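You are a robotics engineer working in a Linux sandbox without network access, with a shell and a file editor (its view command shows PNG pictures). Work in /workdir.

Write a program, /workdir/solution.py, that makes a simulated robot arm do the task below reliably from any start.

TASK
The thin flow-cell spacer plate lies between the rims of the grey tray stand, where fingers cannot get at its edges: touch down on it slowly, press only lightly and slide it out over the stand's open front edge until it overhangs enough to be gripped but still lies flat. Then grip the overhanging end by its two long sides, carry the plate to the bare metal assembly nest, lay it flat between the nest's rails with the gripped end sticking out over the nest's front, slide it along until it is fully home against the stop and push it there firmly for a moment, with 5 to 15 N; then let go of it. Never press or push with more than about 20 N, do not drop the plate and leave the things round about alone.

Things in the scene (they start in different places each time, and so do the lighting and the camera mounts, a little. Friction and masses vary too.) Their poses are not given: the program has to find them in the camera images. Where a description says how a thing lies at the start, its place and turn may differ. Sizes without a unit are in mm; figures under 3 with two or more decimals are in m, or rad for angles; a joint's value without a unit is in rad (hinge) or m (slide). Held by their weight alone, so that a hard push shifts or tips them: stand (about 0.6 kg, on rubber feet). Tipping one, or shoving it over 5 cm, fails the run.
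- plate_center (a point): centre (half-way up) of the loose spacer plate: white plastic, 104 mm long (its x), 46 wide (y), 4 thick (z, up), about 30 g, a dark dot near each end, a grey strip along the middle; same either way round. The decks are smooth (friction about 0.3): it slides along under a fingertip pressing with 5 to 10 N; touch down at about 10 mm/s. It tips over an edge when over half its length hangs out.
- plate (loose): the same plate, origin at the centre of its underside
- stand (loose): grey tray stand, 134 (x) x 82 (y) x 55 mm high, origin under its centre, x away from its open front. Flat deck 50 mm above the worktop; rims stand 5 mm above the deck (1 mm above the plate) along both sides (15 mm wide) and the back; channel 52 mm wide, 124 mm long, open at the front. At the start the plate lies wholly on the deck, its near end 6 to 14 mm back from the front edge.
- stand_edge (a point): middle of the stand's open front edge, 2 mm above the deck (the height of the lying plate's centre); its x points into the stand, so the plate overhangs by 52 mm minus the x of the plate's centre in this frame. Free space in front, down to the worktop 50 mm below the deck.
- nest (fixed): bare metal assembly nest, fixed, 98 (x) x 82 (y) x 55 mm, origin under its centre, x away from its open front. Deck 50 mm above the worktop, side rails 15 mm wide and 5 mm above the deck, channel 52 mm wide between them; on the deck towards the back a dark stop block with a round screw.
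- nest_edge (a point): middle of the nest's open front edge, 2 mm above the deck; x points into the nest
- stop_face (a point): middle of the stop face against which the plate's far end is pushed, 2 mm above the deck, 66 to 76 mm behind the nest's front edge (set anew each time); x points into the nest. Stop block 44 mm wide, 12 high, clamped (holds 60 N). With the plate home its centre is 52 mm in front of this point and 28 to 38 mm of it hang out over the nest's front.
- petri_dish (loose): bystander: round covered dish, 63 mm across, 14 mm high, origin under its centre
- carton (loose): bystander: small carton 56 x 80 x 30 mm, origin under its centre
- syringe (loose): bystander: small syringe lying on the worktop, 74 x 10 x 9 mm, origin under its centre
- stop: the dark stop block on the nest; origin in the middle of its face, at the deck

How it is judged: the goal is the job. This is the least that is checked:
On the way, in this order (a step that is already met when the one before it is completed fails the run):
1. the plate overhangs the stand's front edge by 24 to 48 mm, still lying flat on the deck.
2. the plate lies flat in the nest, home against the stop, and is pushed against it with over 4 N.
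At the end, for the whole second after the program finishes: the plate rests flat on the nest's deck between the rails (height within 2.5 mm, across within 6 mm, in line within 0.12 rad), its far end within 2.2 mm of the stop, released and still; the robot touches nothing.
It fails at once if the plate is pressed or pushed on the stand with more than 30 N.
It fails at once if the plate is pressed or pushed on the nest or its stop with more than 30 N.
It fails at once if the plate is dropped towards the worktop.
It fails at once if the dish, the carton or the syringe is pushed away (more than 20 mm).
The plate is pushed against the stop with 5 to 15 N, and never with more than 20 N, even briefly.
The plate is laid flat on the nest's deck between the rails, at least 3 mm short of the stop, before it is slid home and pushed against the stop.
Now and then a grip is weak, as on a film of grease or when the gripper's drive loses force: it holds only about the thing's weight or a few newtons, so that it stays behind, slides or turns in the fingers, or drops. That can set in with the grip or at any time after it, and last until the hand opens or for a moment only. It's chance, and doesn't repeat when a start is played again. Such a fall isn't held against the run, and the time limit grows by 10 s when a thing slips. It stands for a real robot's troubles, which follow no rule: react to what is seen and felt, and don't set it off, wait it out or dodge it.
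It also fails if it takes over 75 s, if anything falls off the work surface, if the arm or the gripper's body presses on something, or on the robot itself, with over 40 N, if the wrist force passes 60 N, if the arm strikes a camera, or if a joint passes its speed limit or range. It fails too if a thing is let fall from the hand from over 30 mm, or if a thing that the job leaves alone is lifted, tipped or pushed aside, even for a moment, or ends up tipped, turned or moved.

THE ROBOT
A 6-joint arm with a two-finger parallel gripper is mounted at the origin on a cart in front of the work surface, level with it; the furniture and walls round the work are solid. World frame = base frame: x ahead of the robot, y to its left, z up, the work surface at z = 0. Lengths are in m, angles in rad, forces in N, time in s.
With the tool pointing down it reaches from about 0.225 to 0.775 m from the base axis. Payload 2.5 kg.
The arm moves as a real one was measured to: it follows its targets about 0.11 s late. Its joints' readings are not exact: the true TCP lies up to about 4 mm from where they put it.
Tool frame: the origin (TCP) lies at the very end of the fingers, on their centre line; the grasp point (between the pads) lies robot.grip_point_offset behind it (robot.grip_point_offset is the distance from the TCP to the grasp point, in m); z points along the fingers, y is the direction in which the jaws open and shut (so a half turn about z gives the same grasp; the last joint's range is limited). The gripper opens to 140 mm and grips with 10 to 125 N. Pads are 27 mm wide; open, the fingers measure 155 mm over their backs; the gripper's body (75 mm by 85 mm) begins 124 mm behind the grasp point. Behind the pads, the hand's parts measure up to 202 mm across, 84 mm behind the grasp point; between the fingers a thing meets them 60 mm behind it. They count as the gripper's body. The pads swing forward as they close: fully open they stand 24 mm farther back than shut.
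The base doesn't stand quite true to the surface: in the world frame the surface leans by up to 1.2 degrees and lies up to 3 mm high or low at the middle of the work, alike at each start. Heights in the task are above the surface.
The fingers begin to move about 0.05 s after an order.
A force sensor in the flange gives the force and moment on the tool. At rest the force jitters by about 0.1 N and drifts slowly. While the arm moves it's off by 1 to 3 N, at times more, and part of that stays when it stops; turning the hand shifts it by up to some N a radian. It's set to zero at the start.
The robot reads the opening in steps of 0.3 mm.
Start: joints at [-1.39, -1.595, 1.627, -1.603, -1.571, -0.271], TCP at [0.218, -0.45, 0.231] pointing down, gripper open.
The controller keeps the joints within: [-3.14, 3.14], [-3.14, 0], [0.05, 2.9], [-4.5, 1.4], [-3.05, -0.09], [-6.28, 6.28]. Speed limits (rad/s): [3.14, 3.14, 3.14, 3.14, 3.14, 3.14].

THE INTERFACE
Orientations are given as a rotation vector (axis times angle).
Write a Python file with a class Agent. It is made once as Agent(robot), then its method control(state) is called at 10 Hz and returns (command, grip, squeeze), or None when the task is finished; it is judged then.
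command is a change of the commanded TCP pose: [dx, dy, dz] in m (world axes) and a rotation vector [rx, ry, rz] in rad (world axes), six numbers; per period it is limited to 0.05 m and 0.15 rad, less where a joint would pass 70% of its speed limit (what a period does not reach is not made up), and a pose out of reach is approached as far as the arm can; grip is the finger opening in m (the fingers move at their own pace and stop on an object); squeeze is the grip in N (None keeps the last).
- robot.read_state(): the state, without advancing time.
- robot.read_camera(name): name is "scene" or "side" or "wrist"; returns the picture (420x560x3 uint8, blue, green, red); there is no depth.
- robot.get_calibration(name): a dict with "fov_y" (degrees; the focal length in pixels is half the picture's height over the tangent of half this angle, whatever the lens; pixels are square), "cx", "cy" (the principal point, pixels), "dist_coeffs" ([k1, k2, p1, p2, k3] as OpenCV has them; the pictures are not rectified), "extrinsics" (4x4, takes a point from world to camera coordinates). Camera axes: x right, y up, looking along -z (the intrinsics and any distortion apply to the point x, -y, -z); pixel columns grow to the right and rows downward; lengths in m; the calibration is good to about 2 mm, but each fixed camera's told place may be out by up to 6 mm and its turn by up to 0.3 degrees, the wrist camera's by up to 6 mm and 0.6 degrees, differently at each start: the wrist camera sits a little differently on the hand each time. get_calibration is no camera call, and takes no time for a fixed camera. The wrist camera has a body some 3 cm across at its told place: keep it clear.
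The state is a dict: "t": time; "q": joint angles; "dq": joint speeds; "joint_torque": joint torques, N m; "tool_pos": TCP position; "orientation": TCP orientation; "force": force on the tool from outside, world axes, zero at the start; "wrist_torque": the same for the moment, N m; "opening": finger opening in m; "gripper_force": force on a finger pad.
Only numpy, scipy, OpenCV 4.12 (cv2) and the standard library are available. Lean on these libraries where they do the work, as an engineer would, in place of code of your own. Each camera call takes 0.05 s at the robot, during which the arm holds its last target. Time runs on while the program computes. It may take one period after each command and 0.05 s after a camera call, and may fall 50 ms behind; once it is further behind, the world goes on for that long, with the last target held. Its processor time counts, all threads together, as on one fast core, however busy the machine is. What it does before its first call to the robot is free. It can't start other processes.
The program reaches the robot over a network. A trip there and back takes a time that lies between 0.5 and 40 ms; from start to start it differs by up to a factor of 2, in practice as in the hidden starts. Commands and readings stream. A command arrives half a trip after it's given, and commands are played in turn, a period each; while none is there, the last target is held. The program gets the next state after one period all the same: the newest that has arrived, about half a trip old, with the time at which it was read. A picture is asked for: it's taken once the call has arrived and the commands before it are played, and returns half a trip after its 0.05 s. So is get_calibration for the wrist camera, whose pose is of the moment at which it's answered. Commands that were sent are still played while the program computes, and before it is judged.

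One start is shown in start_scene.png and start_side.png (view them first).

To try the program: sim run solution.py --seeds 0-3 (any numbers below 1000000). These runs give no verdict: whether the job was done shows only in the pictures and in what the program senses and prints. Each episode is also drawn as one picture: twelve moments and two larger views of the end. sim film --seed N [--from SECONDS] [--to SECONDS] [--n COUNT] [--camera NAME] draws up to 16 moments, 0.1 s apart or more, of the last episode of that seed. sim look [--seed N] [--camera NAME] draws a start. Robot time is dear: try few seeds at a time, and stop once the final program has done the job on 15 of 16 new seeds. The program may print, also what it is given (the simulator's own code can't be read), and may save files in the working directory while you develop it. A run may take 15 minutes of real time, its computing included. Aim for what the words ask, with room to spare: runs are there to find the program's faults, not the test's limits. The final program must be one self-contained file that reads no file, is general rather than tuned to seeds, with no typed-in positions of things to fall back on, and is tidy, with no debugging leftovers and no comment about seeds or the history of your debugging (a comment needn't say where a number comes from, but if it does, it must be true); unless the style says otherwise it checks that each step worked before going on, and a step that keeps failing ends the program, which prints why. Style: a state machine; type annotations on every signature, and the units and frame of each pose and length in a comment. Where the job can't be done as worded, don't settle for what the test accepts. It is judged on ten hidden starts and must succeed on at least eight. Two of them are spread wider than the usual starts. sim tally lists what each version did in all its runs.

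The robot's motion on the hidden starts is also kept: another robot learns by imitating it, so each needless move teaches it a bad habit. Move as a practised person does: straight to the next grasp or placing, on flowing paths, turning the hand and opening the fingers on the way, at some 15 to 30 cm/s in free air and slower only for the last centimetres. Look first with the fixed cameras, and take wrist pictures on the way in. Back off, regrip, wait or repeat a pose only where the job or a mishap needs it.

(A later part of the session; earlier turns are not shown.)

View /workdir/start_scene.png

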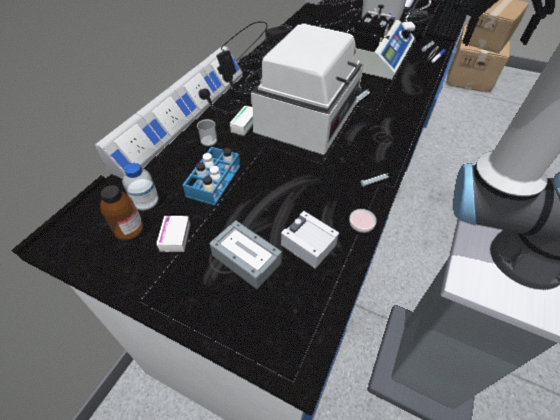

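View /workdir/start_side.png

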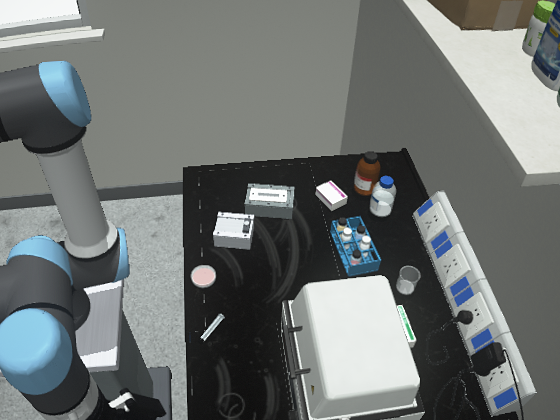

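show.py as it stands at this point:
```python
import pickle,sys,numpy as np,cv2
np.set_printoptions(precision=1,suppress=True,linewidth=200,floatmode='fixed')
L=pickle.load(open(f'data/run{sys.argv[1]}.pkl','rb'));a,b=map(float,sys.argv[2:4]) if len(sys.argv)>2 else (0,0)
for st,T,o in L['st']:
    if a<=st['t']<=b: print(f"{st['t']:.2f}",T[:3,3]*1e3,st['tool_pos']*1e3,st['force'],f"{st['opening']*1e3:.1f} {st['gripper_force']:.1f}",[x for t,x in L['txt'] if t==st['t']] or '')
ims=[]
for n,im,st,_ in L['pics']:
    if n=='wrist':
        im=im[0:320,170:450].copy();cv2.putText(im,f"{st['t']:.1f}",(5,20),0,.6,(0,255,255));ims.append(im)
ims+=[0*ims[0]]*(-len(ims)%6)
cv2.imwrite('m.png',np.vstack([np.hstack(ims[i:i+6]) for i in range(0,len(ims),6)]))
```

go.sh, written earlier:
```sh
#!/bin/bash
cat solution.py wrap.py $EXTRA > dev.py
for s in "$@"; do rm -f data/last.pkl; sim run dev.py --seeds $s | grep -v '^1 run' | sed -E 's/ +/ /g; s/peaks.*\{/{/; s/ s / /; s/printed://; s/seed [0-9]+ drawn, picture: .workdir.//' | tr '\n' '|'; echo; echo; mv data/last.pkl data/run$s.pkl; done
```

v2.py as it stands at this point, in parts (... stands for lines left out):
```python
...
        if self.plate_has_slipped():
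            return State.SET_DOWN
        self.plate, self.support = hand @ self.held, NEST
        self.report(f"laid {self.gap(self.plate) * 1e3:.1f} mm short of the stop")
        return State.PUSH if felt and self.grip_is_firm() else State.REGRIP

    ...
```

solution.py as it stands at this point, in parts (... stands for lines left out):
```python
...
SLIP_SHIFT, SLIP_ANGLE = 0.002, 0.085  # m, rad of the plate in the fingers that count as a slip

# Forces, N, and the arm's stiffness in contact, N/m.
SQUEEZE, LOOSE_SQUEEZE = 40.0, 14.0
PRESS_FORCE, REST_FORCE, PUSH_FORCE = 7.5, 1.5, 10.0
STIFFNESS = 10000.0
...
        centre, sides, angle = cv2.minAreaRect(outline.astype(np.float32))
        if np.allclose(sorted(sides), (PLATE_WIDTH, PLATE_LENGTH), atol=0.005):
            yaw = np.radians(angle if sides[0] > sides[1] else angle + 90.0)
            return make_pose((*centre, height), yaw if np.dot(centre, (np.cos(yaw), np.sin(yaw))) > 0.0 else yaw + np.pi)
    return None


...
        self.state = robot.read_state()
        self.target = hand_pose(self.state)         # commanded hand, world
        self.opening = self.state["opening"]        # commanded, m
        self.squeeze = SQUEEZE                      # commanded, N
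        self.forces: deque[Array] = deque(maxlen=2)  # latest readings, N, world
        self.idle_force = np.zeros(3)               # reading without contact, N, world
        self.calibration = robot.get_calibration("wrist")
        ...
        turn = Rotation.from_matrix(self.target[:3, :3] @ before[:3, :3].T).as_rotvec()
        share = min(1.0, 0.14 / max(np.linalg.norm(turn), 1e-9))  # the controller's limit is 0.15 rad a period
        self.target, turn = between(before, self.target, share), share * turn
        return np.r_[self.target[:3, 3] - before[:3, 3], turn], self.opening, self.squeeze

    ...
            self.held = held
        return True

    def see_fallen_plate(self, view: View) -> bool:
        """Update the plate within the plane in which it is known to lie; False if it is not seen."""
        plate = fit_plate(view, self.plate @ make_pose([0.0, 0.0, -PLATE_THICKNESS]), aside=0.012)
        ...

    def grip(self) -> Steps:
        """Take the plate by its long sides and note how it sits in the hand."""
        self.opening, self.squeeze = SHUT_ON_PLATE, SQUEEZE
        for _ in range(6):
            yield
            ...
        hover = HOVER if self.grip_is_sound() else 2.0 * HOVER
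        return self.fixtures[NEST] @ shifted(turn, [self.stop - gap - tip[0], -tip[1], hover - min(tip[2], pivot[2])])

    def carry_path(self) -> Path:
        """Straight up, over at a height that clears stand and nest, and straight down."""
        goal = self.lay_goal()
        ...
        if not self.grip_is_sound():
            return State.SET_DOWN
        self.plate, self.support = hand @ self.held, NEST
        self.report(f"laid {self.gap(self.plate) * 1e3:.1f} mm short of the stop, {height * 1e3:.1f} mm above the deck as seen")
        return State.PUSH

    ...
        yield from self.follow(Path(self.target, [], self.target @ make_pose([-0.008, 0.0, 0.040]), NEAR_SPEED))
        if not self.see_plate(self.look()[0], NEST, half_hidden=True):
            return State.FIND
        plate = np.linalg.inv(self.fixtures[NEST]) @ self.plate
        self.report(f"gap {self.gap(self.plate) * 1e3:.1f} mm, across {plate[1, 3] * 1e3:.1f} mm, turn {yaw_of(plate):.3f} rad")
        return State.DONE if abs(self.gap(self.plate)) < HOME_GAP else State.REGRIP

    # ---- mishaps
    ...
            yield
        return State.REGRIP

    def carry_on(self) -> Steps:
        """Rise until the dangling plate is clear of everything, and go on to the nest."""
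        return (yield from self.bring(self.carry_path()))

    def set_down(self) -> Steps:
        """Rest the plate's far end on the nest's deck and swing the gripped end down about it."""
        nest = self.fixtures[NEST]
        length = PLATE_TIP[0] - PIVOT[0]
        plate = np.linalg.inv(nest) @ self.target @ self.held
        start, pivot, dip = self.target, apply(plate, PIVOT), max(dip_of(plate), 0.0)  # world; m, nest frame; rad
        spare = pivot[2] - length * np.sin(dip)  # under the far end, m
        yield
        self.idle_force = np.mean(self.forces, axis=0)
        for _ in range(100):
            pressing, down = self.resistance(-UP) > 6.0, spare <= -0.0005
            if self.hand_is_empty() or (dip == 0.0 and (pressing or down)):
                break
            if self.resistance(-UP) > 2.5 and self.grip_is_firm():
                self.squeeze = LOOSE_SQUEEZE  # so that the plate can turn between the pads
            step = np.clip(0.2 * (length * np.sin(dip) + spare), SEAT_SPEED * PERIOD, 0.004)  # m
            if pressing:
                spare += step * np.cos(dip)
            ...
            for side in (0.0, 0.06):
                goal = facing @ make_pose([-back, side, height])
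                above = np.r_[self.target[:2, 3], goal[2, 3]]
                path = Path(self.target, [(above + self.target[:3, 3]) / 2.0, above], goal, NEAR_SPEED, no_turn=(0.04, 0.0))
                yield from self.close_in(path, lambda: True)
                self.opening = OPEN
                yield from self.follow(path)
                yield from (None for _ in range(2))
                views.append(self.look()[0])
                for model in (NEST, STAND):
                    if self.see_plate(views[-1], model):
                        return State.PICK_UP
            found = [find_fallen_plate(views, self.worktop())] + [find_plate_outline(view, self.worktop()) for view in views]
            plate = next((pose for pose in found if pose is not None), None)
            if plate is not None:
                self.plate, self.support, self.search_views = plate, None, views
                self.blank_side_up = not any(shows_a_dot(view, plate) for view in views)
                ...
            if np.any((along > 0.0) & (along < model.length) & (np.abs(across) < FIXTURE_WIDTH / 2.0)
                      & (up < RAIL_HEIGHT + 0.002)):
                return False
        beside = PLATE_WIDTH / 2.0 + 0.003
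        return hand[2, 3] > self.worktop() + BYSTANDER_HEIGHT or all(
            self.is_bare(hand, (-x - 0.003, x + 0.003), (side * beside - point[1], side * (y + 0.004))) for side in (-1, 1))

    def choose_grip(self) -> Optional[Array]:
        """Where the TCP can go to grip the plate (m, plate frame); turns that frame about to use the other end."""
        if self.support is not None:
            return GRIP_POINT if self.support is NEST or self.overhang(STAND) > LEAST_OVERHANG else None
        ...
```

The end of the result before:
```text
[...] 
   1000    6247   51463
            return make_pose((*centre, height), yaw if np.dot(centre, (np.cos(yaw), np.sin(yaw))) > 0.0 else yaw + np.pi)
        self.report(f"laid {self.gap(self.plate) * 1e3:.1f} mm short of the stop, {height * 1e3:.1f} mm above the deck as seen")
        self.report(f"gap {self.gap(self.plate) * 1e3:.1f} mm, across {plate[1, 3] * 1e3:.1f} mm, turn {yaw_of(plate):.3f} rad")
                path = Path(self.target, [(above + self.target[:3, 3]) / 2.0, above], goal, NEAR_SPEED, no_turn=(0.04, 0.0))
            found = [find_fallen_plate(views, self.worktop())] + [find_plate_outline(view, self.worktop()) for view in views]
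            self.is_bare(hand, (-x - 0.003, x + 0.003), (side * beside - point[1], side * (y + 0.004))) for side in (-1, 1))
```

```bash
cd /workdir; python3 show.py 21 10 23 | awk '{print}' | python3 -c "
import sys,re
L=sys.stdin.read().splitlines()
F=[abs(float(re.findall(r'\[([^\]]*)\]',l)[2].split()[2])) for l in L]
i=max(range(len(F)),key=F.__getitem__);print('\n'.join(L[max(i-8,0):i+5]));print();print('\n'.join(L[:14]))"
```

View /workdir/m.png

```text
10.07 [461.7 169.7  71.4] [474.2 224.5  71.5] [ 1.2  2.0 -1.6] 43.7 40.9 
10.18 [455.9 143.4  71.3] [468.4 198.2  71.5] [-0.1 -0.3  0.4] 43.7 40.9 
10.28 [450.4 118.0  71.4] [462.6 171.9  71.5] [-0.5  0.9  0.0] 45.8 3.8 
10.43 [445.7  95.9  71.4] [455.8 141.3  71.5] [ 0.8  2.9 -0.2] 45.8 1.5 
10.53 [441.8  76.9  71.3] [451.1 120.2  71.4] [ 0.3  0.4 -0.2] 43.4 41.3 
10.63 [438.6  60.8  70.9] [446.5  98.4  71.4] [-0.1  0.9  0.8] 43.4 41.2 
10.73 [438.6  60.8  74.2] [442.7  81.6  71.4] [-6.8 37.2 19.1] 43.4 45.5 
10.90 [438.6  60.8  82.3] [438.0  68.1  71.5] [-3.0 15.5  2.1] 43.4 53.8 
11.00 [438.6  60.8  85.3] [438.4  61.2  74.7] [-1.8  0.7 -0.5] 39.0 0.0 
11.17 [438.6  60.8  94.1] [438.7  60.8  82.3] [-0.2  0.3 -0.3] 39.0 0.0 
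11.27 [438.6  60.8 103.2] [438.4  60.8  85.9] [ 0.2  0.7 -0.8] 46.8 0.0 

10.07 [461.7 169.7  71.4] [474.2 224.5  71.5] [ 1.2  2.0 -1.6] 43.7 40.9 
10.18 [455.9 143.4  71.3] [468.4 198.2  71.5] [-0.1 -0.3  0.4] 43.7 40.9 
10.28 [450.4 118.0  71.4] [462.6 171.9  71.5] [-0.5  0.9  0.0] 45.8 3.8 
10.43 [445.7  95.9  71.4] [455.8 141.3  71.5] [ 0.8  2.9 -0.2] 45.8 1.5 
10.53 [441.8  76.9  71.3] [451.1 120.2  71.4] [ 0.3  0.4 -0.2] 43.4 41.3 
10.63 [438.6  60.8  70.9] [446.5  98.4  71.4] [-0.1  0.9  0.8] 43.4 41.2 
10.73 [438.6  60.8  74.2] [442.7  81.6  71.4] [-6.8 37.2 19.1] 43.4 45.5 
10.90 [438.6  60.8  82.3] [438.0  68.1  71.5] [-3.0 15.5  2.1] 43.4 53.8 
11.00 [438.6  60.8  85.3] [438.4  61.2  74.7] [-1.8  0.7 -0.5] 39.0 0.0 
11.17 [438.6  60.8  94.1] [438.7  60.8  82.3] [-0.2  0.3 -0.3] 39.0 0.0 
11.27 [438.6  60.8 103.2] [438.4  60.8  85.9] [ 0.2  0.7 -0.8] 46.8 0.0 
11.37 [438.6  60.8 109.4] [438.5  60.8  93.4] [ 0.7  1.3 -0.9] 60.0 0.0 
11.47 [435.6  61.3 113.5] [438.7  60.7 101.9] [-0.5  1.3 -0.2] 60.0 0.0 
11.57 [425.6  63.3 116.6] [438.2  60.8 108.4] [0.0 1.2 0.2] 60.0 0.0
```

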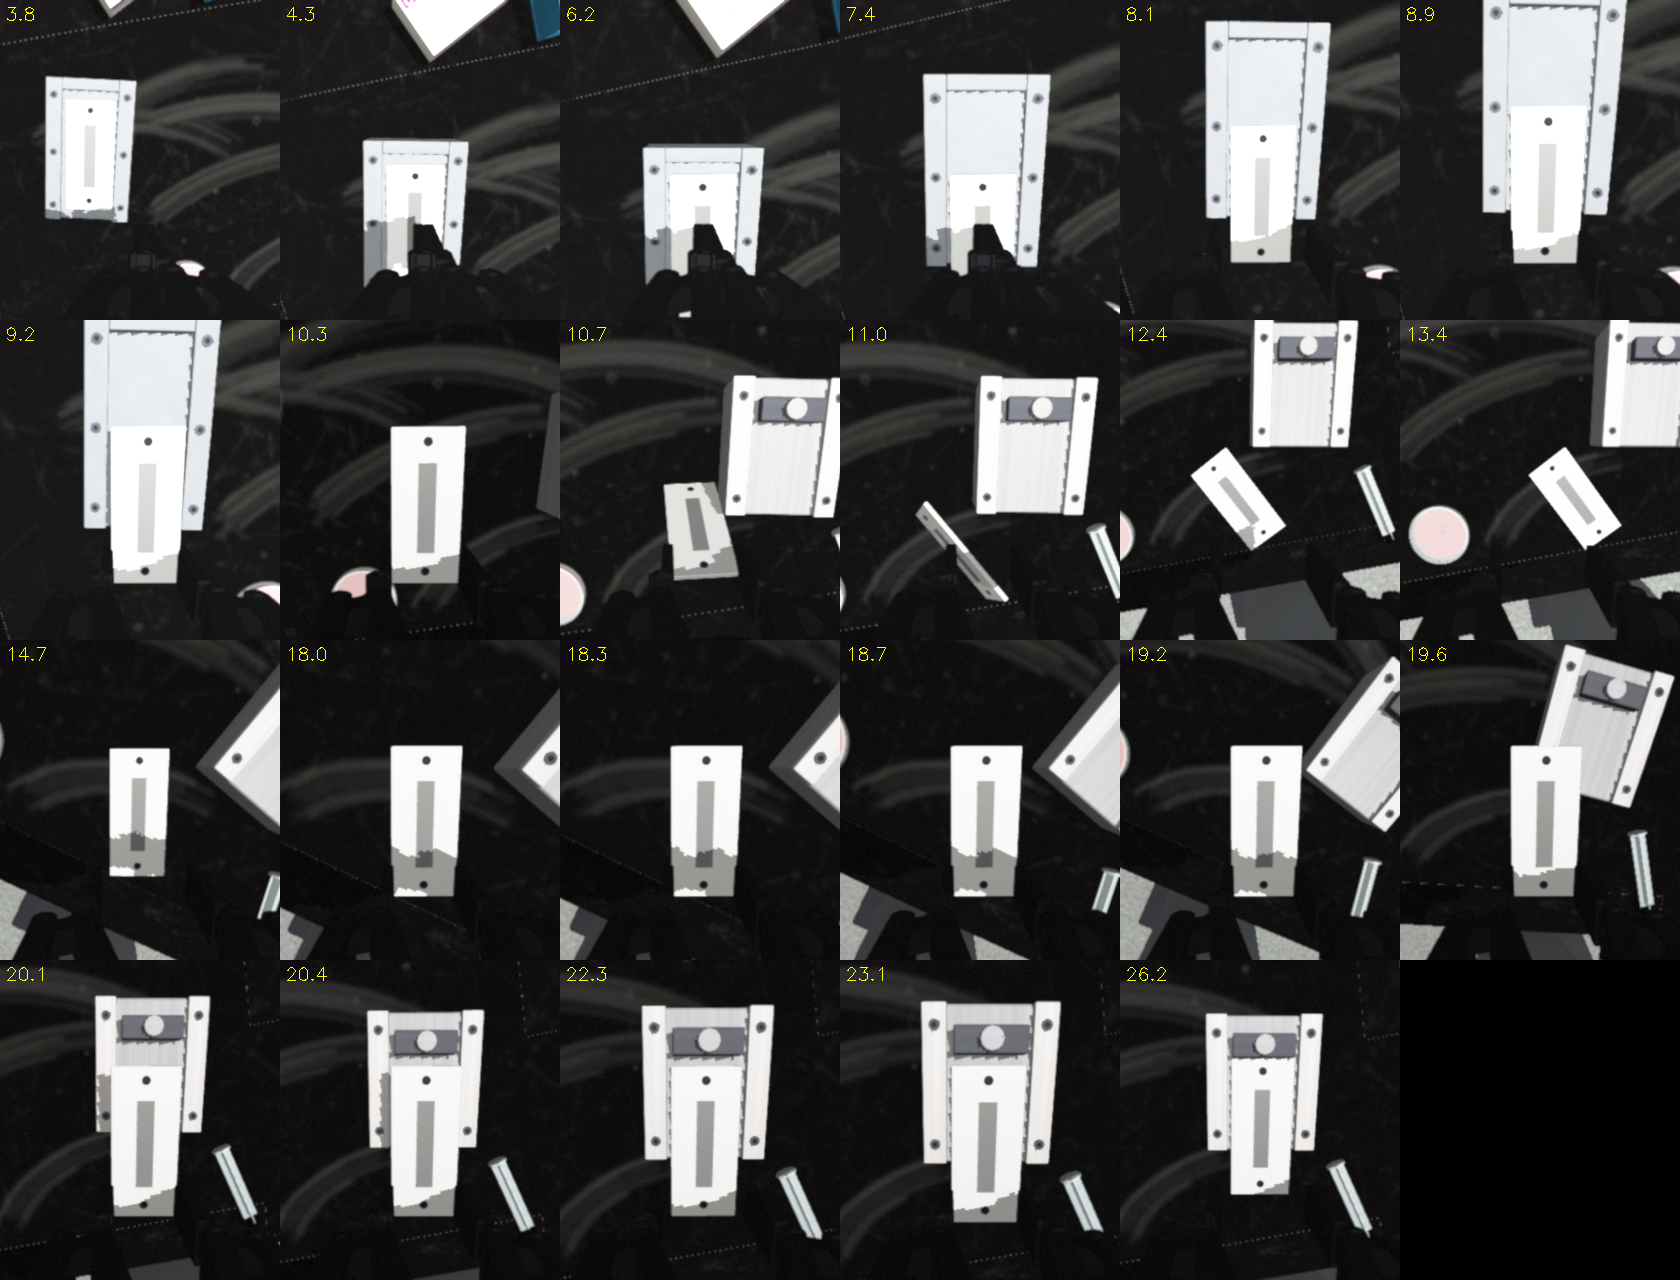

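```bash
cd /workdir; python3 - <<'E'
s=open('solution.py').read()
def rep(a,b,new):
    global s
    i=s.index(a);j=s.index(b,i) if b else len(s);s=s[:i]+new+s[j:]
def sub(a,b):
    global s
    assert a in s,a
    s=s.replace(a,b)
sub('''            if self.resistance(-UP) > 2.5 and self.grip_is_firm():
                self.squeeze = LOOSE_SQUEEZE  # so that the plate can turn between the pads
''','')
sub("SQUEEZE, LOOSE_SQUEEZE = 40.0, 14.0","SQUEEZE = 40.0")
sub("        self.squeeze = SQUEEZE                      # commanded, N\n","")
sub("self.opening, self.squeeze = SHUT_ON_PLATE, SQUEEZE","self.opening = SHUT_ON_PLATE")
s=s.replace("self.squeeze","SQUEEZE")
sub("self.resistance(-UP) > 6.0, spare","self.resistance(-UP) > (8.0 if dip > 0.2 else 6.0), spare")
rep('    def carry_path(','    def lay(','''    def carry_path(self, speed: float, least_rise: float) -> Path:
        """Straight up by `least_rise` m or more, over at `speed` m/s clear of stand and nest, and straight down."""
        goal = self.lay_goal()
        start, end = self.target[:3, 3], goal[:3, 3]
        level = max(end[2] + CARRY_HEIGHT - HOVER, start[2] + least_rise)
        over_start, over_end = np.r_[start[:2], level], np.r_[end[:2], level]
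        vias = [np.r_[start[:2], max(level - 0.02, start[2])], over_start, 0.7 * over_start + 0.3 * over_end,
                0.15 * over_start + 0.85 * over_end, over_end - UP * 0.008]
        return Path(self.target, vias, goal, speed, SEAT_SPEED, (level - start[2], 0.04))

    def carry(self) -> Steps:
        """Lift the plate, see that it comes up with the hand, and bring it to the nest."""
        path, lifted = self.carry_path(FREE_SPEED, 0.025), self.target[2, 3] + 0.007
        yield from self.close_in(path, lambda: self.state["tool_pos"][2] > lifted or not self.grip_is_firm())
        if not self.grip_is_firm() or not self.see_held_plate(*self.look()) or self.plate_has_slipped():
            self.report("the plate does not come up properly")
            return State.PUT_BACK
        return (yield from self.bring(path, wary=False))

    def bring(self, path: Path, wary: bool) -> Steps:
        """Follow the path to the nest, lining up with the rails; when wary, look at the plate all the way."""
        distances = [distance for distance in (0.15, 0.055) if not self.within(path, distance + 0.04)] + [0.025]
        planned_dip, nest_seen, last_looks = dip_of(self.held), False, 0
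        while distances or not nest_seen:
            distance, due = distances[0] if distances else 0.0, self.state["t"] + 0.3
            yield from self.close_in(path, lambda: self.within(path, distance) or self.hand_is_empty()
                                     or (self.state["t"] > due if wary else not self.grip_is_firm()))
            if not wary and not self.grip_is_firm():
                self.report("the grip has weakened")
                if not self.within(path, 0.04):
                    return State.CARRY_ON
                wary = True
            view, hand = self.look()
            if not self.still_holding(view, hand):
                return State.FIND
            if dip_of(self.held) > planned_dip + 0.2:
                return State.CARRY_ON
            if self.see_fixture(view, NEST) and self.within(path, 0.08) and self.stop_score > 0.6:
                nest_seen = True
            distances = [distance for distance in distances if not self.within(path, distance)]
            if not path.free_steps():
                distances, last_looks = [], last_looks + 1
                if last_looks > MAX_TRIES:
                    raise Failure("the nest and its stop were not seen")
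            path.retarget(self.lay_goal())
        yield from self.follow(path)
        return State.LAY if self.grip_is_sound() else State.SET_DOWN

''')
sub('''    def see_fallen_plate(''','''    def still_holding(self, view: View, hand: Pose) -> bool:
        """Update the plate in the fingers, by sight and by feel; False if it has fallen. `hand` is in the world."""
        in_sight = self.see_held_plate(view, hand)
        self.state = self.robot.read_state()
        if self.hand_is_empty() or (not in_sight and self.state["gripper_force"] < 0.2):
            self.report("the plate has fallen from the fingers")
            return False
        if not in_sight:  # felt but not seen: it hangs down, edge-on to the camera
            self.held = dipped(self.gripped, np.pi / 2.0)
        return True

    def see_fallen_plate(''')
rep('    def carry_on(','    def set_down(','''    def carry_on(self) -> Steps:
        """Brake before a dangling plate can strike anything, rise until it is clear, and go on to the nest."""
        self.target = between(hand_pose(self.state), self.target, 0.6)
        yield
        yield
        if not self.still_holding(*self.look()):
            return State.FIND
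        return (yield from self.bring(self.carry_path(NEAR_SPEED, 0.0), wary=True))

''')
sub('''            return make_pose((*centre, height), yaw if np.dot(centre, (np.cos(yaw), np.sin(yaw))) > 0.0 else yaw + np.pi)
''','''            outward = np.dot(centre, (np.cos(yaw), np.sin(yaw))) > 0.0
            return make_pose((*centre, height), yaw if outward else yaw + np.pi)
''')
sub(' mm short of the stop, {height * 1e3:.1f} mm above the deck as seen")',' mm short of the stop")')
rep('        plate = np.linalg.inv(self.fixtures[NEST]) @ self.plate\n        self.report(f"gap','        return State.DONE','''        across = apply(np.linalg.inv(self.fixtures[NEST]), self.plate[:3, 3])[1]
        self.report(f"the plate lies {self.gap(self.plate) * 1e3:.1f} mm from the stop, {across * 1e3:.1f} mm off centre")
''')
sub('''                path = Path(self.target, [(above + self.target[:3, 3]) / 2.0, above], goal, NEAR_SPEED, no_turn=(0.04, 0.0))
''','''                vias = [(above + self.target[:3, 3]) / 2.0, above]
                path = Path(self.target, vias, goal, NEAR_SPEED, no_turn=(0.04, 0.0))
''')
sub('''                yield from (None for _ in range(2))
''','''                yield
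                yield
''')
sub('''            found = [find_fallen_plate(views, self.worktop())] + [find_plate_outline(view, self.worktop()) for view in views]
''','''            found = [find_fallen_plate(views, self.worktop())]
            found += [find_plate_outline(view, self.worktop()) for view in views]
''')
rep("        beside = PLATE_WIDTH","\n    def choose_grip",'''        if hand[2, 3] > self.worktop() + BYSTANDER_HEIGHT:
            return True
        beside = PLATE_WIDTH / 2.0 + 0.003
        return all(self.is_bare(hand, (-x - 0.003, x + 0.003), (side * beside - point[1], side * (y + 0.004)))
                   for side in (-1, 1))
''')
open('solution.py','w').write(s)
E
e(){ echo "{\"state\":\"$2\",\"at\":$3,\"for\":$4,\"open\":$5}" > emu.json; EXTRA="emu.py $6" ./go.sh $1; }
e 21 CARRY 1.3 0.15 0.0459; e 21 CARRY 1.55 0.15 0.0459; e 21 CARRY 2.0 0.15 0.0459; e 23 CARRY 0.7 0.15 0.0459; cat solution.py | sed -n '455,760p'
```

```text
seed 21: ran (21.73 s, 0.27 of it while the program computed)| {'wrist_N': 12.78, 'joint_speed': 0.26}| | 0.0 SURVEY| 0.0 APPROACH| 4.7 TOUCH| 6.2 SLIDE_OUT| 7.4 overhang 34.8 mm| 7.4 REACH| 8.6 GRIP| 8.8 CARRY| 10.2 the grip has weakened| 10.2 CARRY_ON| 10.4 the plate has slipped in the fingers and dips by 0.66 rad| 12.8 SET_DOWN| 16.1 REGRIP| 16.8 GRIP| 17.0 PUSH| 19.4 pushed with 8.9 N| 19.5 RELEASE| 20.4 the plate lies -0.2 mm from the stop, -0.5 mm off centre| 20.4 done|pics/film_81_21.png|

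seed 21: ran (17.53 s, 0.27 of it while the program computed)| {'wrist_N': 17.38, 'joint_speed': 0.26}| | 0.0 SURVEY| 0.0 APPROACH| 4.7 TOUCH| 6.2 SLIDE_OUT| 7.4 overhang 34.8 mm| 7.4 REACH| 8.6 GRIP| 8.8 CARRY| 10.6 the grip has weakened| 10.6 CARRY_ON| 12.1 LAY| 13.0 laid 5.7 mm short of the stop| 13.0 PUSH| 15.2 pushed with 9.0 N| 15.3 RELEASE| 16.2 the plate lies -0.2 mm from the stop, -0.1 mm off centre| 16.2 done|pics/film_82_21.png|

seed 21: ran (17.61 s, 0.31 of it while the program computed)| {'wrist_N': 17.29, 'joint_speed': 0.26}| | 0.0 SURVEY| 0.0 APPROACH| 4.7 TOUCH| 6.2 SLIDE_OUT| 7.5 overhang 34.8 mm| 7.5 REACH| 8.7 GRIP| 8.9 CARRY| 11.1 the grip has weakened| 11.6 LAY| 13.0 laid 5.6 mm short of the stop| 13.0 PUSH| 15.2 pushed with 9.2 N| 15.3 RELEASE| 16.2 the plate lies -0.4 mm from the stop, 0.1 mm off centre| 16.2 done|pics/film_83_21.png|

seed 23: ran (20.17 s, 0.27 of it while the program computed)| {'wrist_N': 12.65, 'joint_speed': 0.3}| | 0.0 SURVEY| 0.0 APPROACH| 4.5 TOUCH| 6.2 SLIDE_OUT| 7.4 overhang 34.9 mm| 7.4 REACH| 8.7 GRIP| 8.9 CARRY| 9.7 the grip has weakened| 9.7 CARRY_ON| 9.9 the plate has slipped in the fingers and dips by 0.29 rad| 12.3 SET_DOWN| 14.8 REGRIP| 15.4 GRIP| 15.6 PUSH| 17.8 pushed with 9.3 N| 17.9 RELEASE| 18.8 the plate lies -0.1 mm from the stop, 0.1 mm off centre| 18.8 done|pics/film_84_23.png|



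def bright_patches(view: View, frame: Pose, corner: Sequence[float], size: tuple[int, int]) -> list[Array]:
    """Outlines (m, x and y in the frame) of what is bright on a level grid of `size` mm from `corner` (m).

    The frame's pose is in the world.
    """
    top = view.top_view(frame, corner, size, 0.001).astype(np.uint8)
    mask = cv2.threshold(top, 0, 1, cv2.THRESH_BINARY + cv2.THRESH_OTSU)[1]
    mask = cv2.morphologyEx(mask, cv2.MORPH_OPEN, np.ones((13, 13), np.uint8))
    outlines = cv2.findContours(mask, cv2.RETR_EXTERNAL, cv2.CHAIN_APPROX_NONE)[0]
    return [outline[:, 0] * 0.001 + corner[:2] for outline in outlines]


def find_plate_outline(view: View, worktop: float) -> Optional[Pose]:
    """The plate in the world, from its outline, lying either side up on the worktop (z, m)."""
    height = worktop + PLATE_THICKNESS
    for outline in bright_patches(view, np.eye(4), (*(view.pose[:2, 3] - 0.25), height), (500, 500)):
        centre, sides, angle = cv2.minAreaRect(outline.astype(np.float32))
        if np.allclose(sorted(sides), (PLATE_WIDTH, PLATE_LENGTH), atol=0.005):
            yaw = np.radians(angle if sides[0] > sides[1] else angle + 90.0)
            outward = np.dot(centre, (np.cos(yaw), np.sin(yaw))) > 0.0
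            return make_pose((*centre, height), yaw if outward else yaw + np.pi)
    return None


def shows_a_dot(view: View, plate: Pose) -> bool:
    """Whether a dot is seen where the plate (world) has one."""
    return bool(np.any(np.linalg.norm(view.cast(view.dots, plate, 0.0)[:, None] - PLATE_DOTS, axis=2) < 0.004))


def fit_blank_plate(view: View, fixture: Pose) -> Optional[Pose]:
    """The plate in the world, from the end that overhangs the fixture (world), when it lies blank side up."""
    for outline in bright_patches(view, fixture, (-0.056, -0.032, PLATE_THICKNESS), (52, 65)):
        sides = outline[outline[:, 0] > outline[:, 0].max() - 0.002, 1]
        end = outline[(np.abs(outline[:, 1]) < 0.015) & (outline[:, 0] < -0.015), 0]
        if abs(np.ptp(sides) - PLATE_WIDTH) < 0.004 and abs(sides.min() + sides.max()) < 0.009 and len(end):
            centre = (np.median(end) - 0.0005 + PLATE_LENGTH / 2.0, (sides.min() + sides.max()) / 2.0, PLATE_THICKNESS)
            return fixture @ make_pose(centre)
    return None


def looks_bare(view: View, frame: Pose, x: Sequence[float], y: Sequence[float]) -> bool:
    """Whether only the dark worktop shows in a box (from, to; m) of a level frame (world) at a bystander's height."""
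    top = view.top_view(frame, (min(x), min(y), 0.0), (round(np.ptp(x) * 1e3) + 1, round(np.ptp(y) * 1e3) + 1), 0.001)
    solid = cv2.morphologyEx(top, cv2.MORPH_OPEN, np.ones((3, 3), np.uint8))
    return bool(solid.max() < min(130.0, solid.min() + 55.0))


def fit_stop(view: View, nest: Pose) -> tuple[float, float]:
    """Score and x (m, nest frame) of the stop's face, from the bright screw in its middle; `nest` is in the world."""
    step, first = 0.00025, NEAREST_STOP - 0.003  # m
    y, x = np.mgrid[-44:45, -32:33] * step
    template = (np.hypot(x, y) < SCREW_RADIUS).astype(np.float32)
    top = view.top_view(nest, (first, y.min(), SCREW_HEIGHT), (x.shape[1] + 64, x.shape[0]), step)
    if top.min() == 0.0:  # partly outside the picture
        return 0.0, NEAREST_STOP
    scores = cv2.matchTemplate(np.log(top), template, cv2.TM_CCOEFF_NORMED)[0]
    return float(scores.max()), first + step * int(scores.argmax())


def fit_fingertips(view: View, hand: Pose) -> Optional[Array]:
    """Pixel of TIP_EDGE, from the outline of the shut fingers before a bright ground; `hand` is in the world."""
    step, reach = 0.0002, 0.010  # m
    outline = np.array([[0.0, -0.0105], [0.0125, -0.007], [0.0125, 0.007], [0.0, 0.007]])  # m, hand x, y at z = 0
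    corner = np.array([0.002, -0.014])
    template = np.ones((125, 72), np.uint8)
    cv2.fillConvexPoly(template, np.round((outline - corner) / step).astype(np.int32), 0)
    margin = round(reach / step)
    top = view.top_view(hand, (*(corner - reach), 0.0), (72 + 2 * margin, 125 + 2 * margin), step)
    dark = np.percentile(top, 5)
    scores = cv2.matchTemplate(np.clip(top, dark + 25.0, dark + 90.0), template.astype(np.float32),
                               cv2.TM_CCOEFF_NORMED)
    _, score, _, cell = cv2.minMaxLoc(scores)
    if score < 0.8:
        return None
    return view.project(apply(hand, TIP_EDGE + np.r_[np.array(cell) * step - reach, 0.0]))[0]


# ---------------------------------------------------------------- the state machine

def dipped(plate: Pose, dip: float) -> Pose:
    """The plate, in the same parent frame, after its far end has swung down by `dip` rad between the pads."""
    return plate @ make_pose(PIVOT, 0.0, dip) @ make_pose(-PIVOT)


def clearance_to_stop(dip: float) -> float:
    """Extra distance (m) from the stop for the far end of a plate that dips by this angle (rad)."""
    return 0.015 * smoothstep(dip / 1.0)


class State(Enum):
    SURVEY = auto()
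    APPROACH = auto()
    TOUCH = auto()
    SLIDE_OUT = auto()
    REACH = auto()
    GRIP = auto()
    CARRY = auto()
    LAY = auto()
    PUSH = auto()
    RELEASE = auto()
    PUT_BACK = auto()  # from here on: only after a mishap
    CARRY_ON = auto()
    SET_DOWN = auto()
    REGRIP = auto()
    FIND = auto()
    PICK_UP = auto()
    DRAW_FREE = auto()
    DONE = auto()


Steps = Generator[None, None, Any]  # yields once a period, having set the hand's target


class Agent:
    """Each state is a generator that sets the target period by period and returns the next state."""

    def __init__(self, robot: Any) -> None:
        self.robot = robot
        self.state = robot.read_state()
        self.target = hand_pose(self.state)         # commanded hand, world
        self.opening = self.state["opening"]        # commanded, m
        self.forces: deque[Array] = deque(maxlen=2)  # latest readings, N, world
        self.idle_force = np.zeros(3)               # reading without contact, N, world
        self.calibration = robot.get_calibration("wrist")
        self.mount = np.linalg.inv(self.target) @ told_pose(self.calibration)  # wrist camera, hand frame
        self.tip_pixel = np.zeros(2)                # where the wrist camera sees TIP_EDGE
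        self.fixtures: dict[Model, Pose] = {}       # world
        self.doubts = {model: FIRST_DOUBT for model in (STAND, NEST)}
        self.stop = NEAREST_STOP                   # x of the stop's face, m, nest frame
        self.stop_score = 0.0                       # of the best sighting of the stop; infinite once it is felt
        self.support: Optional[Model] = STAND       # in whose channel the plate last lay, if in any
        self.plate = np.eye(4)                      # world, where it last lay
        self.blank_side_up = False                  # after a fall, the plate's markings may face down
        self.laid_short = False                     # whether it has lain in the nest, clear of the stop
        self.search_views: list[View] = []          # in which a lost plate was found
        self.blocked = False                        # whether the fingers met something on their way to it
        self.gripped = np.eye(4)                    # the plate, hand frame, as it was gripped
        self.held = np.eye(4)                       # the plate, hand frame, as last seen
        self.steps = self.run()

    def control(self, state: dict[str, Any]) -> Optional[tuple[Array, float, float]]:
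        self.state = state
        self.forces.append(np.asarray(state["force"]))
        before = self.target
        try:
            next(self.steps)
        except StopIteration:
            return None
        except Failure as failure:
            self.report(f"giving up: {failure}")
            return None
        turn = Rotation.from_matrix(self.target[:3, :3] @ before[:3, :3].T).as_rotvec()
        share = min(1.0, 0.14 / max(np.linalg.norm(turn), 1e-9))  # the controller's limit is 0.15 rad a period
        self.target, turn = between(before, self.target, share), share * turn
        return np.r_[self.target[:3, 3] - before[:3, 3], turn], self.opening, SQUEEZE

    def run(self) -> Steps:
        handlers: dict[State, Callable[[], Steps]] = {
            State.SURVEY: self.survey, State.APPROACH: self.approach, State.TOUCH: self.touch,
            State.SLIDE_OUT: self.slide_out, State.REACH: self.reach, State.GRIP: self.grip,
            State.CARRY: self.carry, State.LAY: self.lay, State.PUSH: self.push, State.RELEASE: self.release,
            State.PUT_BACK: self.put_back, State.CARRY_ON: self.carry_on, State.SET_DOWN: self.set_down,
            State.REGRIP: self.regrip, State.FIND: self.find, State.PICK_UP: self.pick_up,
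            State.DRAW_FREE: self.draw_free}
        tries: Counter[State] = Counter()
        state = State.SURVEY
        while state is not State.DONE:
            tries[state] += 1
            if tries[state] > MAX_TRIES:
                raise Failure(f"{state.name} was tried {MAX_TRIES} times")
            self.report(state.name)
            state = yield from handlers[state]()
        self.report("done")

    def report(self, text: str) -> None:
        print(f"{self.state['t']:5.1f} s  {text}")

    # ---- moving and feeling

    def follow(self, path: Path) -> Steps:
        """Play the path to its end."""
        while path.poses:
            self.target = path.advance()
            yield

    def close_in(self, path: Path, arrived: Callable[[], bool]) -> Steps:
        """Play the path for a period or more, until `arrived` says so or only its final stretch is left."""
        while True:
            free = path.free_steps()
            if free:
                self.target = path.advance()
            yield
            if free <= 1 or arrived():
                return

    def within(self, path: Path, distance: float) -> bool:
        """Whether the hand is nearer than `distance` m to the path's goal."""
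        return bool(np.linalg.norm(self.state["tool_pos"] - path.goal[:3, 3]) < distance)

    def creep(self, direction: Array, speed: float, force: float, limit: float, bearing: float = 0.0) -> Steps:
        """Move along a world direction at `speed` m/s until `force` N resist; False after `limit` m.

        If `bearing` is given, the hand meanwhile bears down with that many N.
        """
        readings = deque(self.forces, maxlen=8)
        for _ in range(round(limit / (speed * PERIOD))):
            self.idle_force += direction * ((np.median(readings, axis=0) - self.idle_force) @ direction)
            step = direction * speed * PERIOD + (self.regulate(-UP, bearing) if bearing else 0.0)
            self.target = shifted(self.target, step)
            yield
            if self.resistance(direction) > force:
                return True
            readings.append(self.forces[-1])
        return False

    def glide(self, shift: Array, speed: float, end_speed: float, bearing: float, force: float = np.inf) -> Steps:
        """Move by `shift` (m, world) at `speed` m/s, bearing down with `bearing` N; True if `force` N stop it."""
        sink = np.zeros(3)
        for pose in Path(self.target, [], shifted(self.target, shift), speed, end_speed).poses:
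            self.target = shifted(pose, sink)
            yield
            if self.resistance(shift) > force * np.linalg.norm(shift):
                return True
            sink += self.regulate(-UP, bearing)
        return False

    def resistance(self, direction: Array) -> float:
        """Contact force (N) that opposes a move along the world direction."""
        return float((self.idle_force - self.forces[-1]) @ direction)

    def lean(self, direction: Array, force: float) -> None:
        """In contact, set the target so far beyond the hand along the world direction as gives `force` N."""
        lead = (self.target[:3, 3] - self.state["tool_pos"]) @ direction
        self.target = shifted(self.target, direction * (force / STIFFNESS - lead))

    def regulate(self, direction: Array, force: float) -> Array:
        """This period's correction (m, world) towards pressing with `force` N along the direction."""
        return direction * np.clip(0.35 * (force - self.resistance(direction)) / STIFFNESS, -0.001, 0.0004)

    def let_go(self) -> Steps:
        """Open the fingers clear of the plate."""
        self.opening = OPEN
        for _ in range(10):
            yield
            if self.state["opening"] > OPEN - 0.003:
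                return
        raise Failure("the fingers did not open")

    def hand_is_empty(self) -> bool:
        return self.state["opening"] < SHUT_ON_PLATE + 0.002 and self.state["gripper_force"] < 3.0

    def grip_is_firm(self) -> bool:
        return self.state["gripper_force"] > 0.8 * SQUEEZE

    def plate_has_slipped(self) -> bool:
        return self.held is not self.gripped

    def grip_is_sound(self) -> bool:
        """Whether the plate sits in the hand as it lay in a channel, so that this grip will do to push it home."""
        return self.support is not None and self.grip_is_firm() and not self.plate_has_slipped()

    # ---- looking

    def look(self) -> tuple[View, Pose]:
        """A wrist picture, and the hand in the world at the moment it was taken."""
        before = self.robot.read_state()
        picture = self.robot.read_camera("wrist")
        after = self.robot.read_state()
        share = max(0.0, 1.0 - PICTURE_AGE / max(after["t"] - before["t"], PICTURE_AGE))
        hand = between(hand_pose(before), hand_pose(after), share)
        velocity = (after["tool_pos"] - before["tool_pos"]) / max(after["t"] - before["t"], PICTURE_AGE)
        return View(picture, self.calibration, hand @ self.mount, velocity), hand

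    def align_camera(self, view: View, hand: Pose, rise: float) -> None:
        """Raise the camera's mount by `rise` m and shift it sideways to see the fingertips where they are.

        The stand and the plate, as seen with that camera, move with it. `hand` is in the world.
        """
        seen_from = view.pose[:3, 3]
        view.pose = hand @ shifted(self.mount, UP * rise)
        self.mount = shifted(self.mount, UP * rise + TIP_EDGE - view.cast(self.tip_pixel[None], hand, 0.0)[0])
        view.pose = hand @ self.mount
        self.fixtures[STAND] = shifted(self.fixtures[STAND], view.pose[:3, 3] - seen_from)
        self.plate = shifted(self.plate, view.pose[:3, 3] - seen_from)

    def see_fixture(self, view: View, model: Model) -> bool:
        """Update the stand, or the nest with its stop; False if it is not seen."""
        fit = fit_fixture(view, model, self.fixtures[model], np.hypot(self.doubts[model], ADDED_DOUBT))
        if fit is None:
            return False
        fixture, self.doubts[model] = fit
        if model is self.support:
            self.plate = fixture @ np.linalg.inv(self.fixtures[model]) @ self.plate
        self.fixtures[model] = fixture
        if model is NEST:
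            self.stop_score, self.stop = max((self.stop_score, self.stop), fit_stop(view, fixture))
        return True

    def see_plate(self, view: View, model: Model, half_hidden: bool = False) -> bool:
        """Update a fixture and the plate lying in its channel; False unless both are seen."""
        if not self.see_fixture(view, model):
            return False
        if self.blank_side_up:
            plate = fit_blank_plate(view, self.fixtures[model])
```

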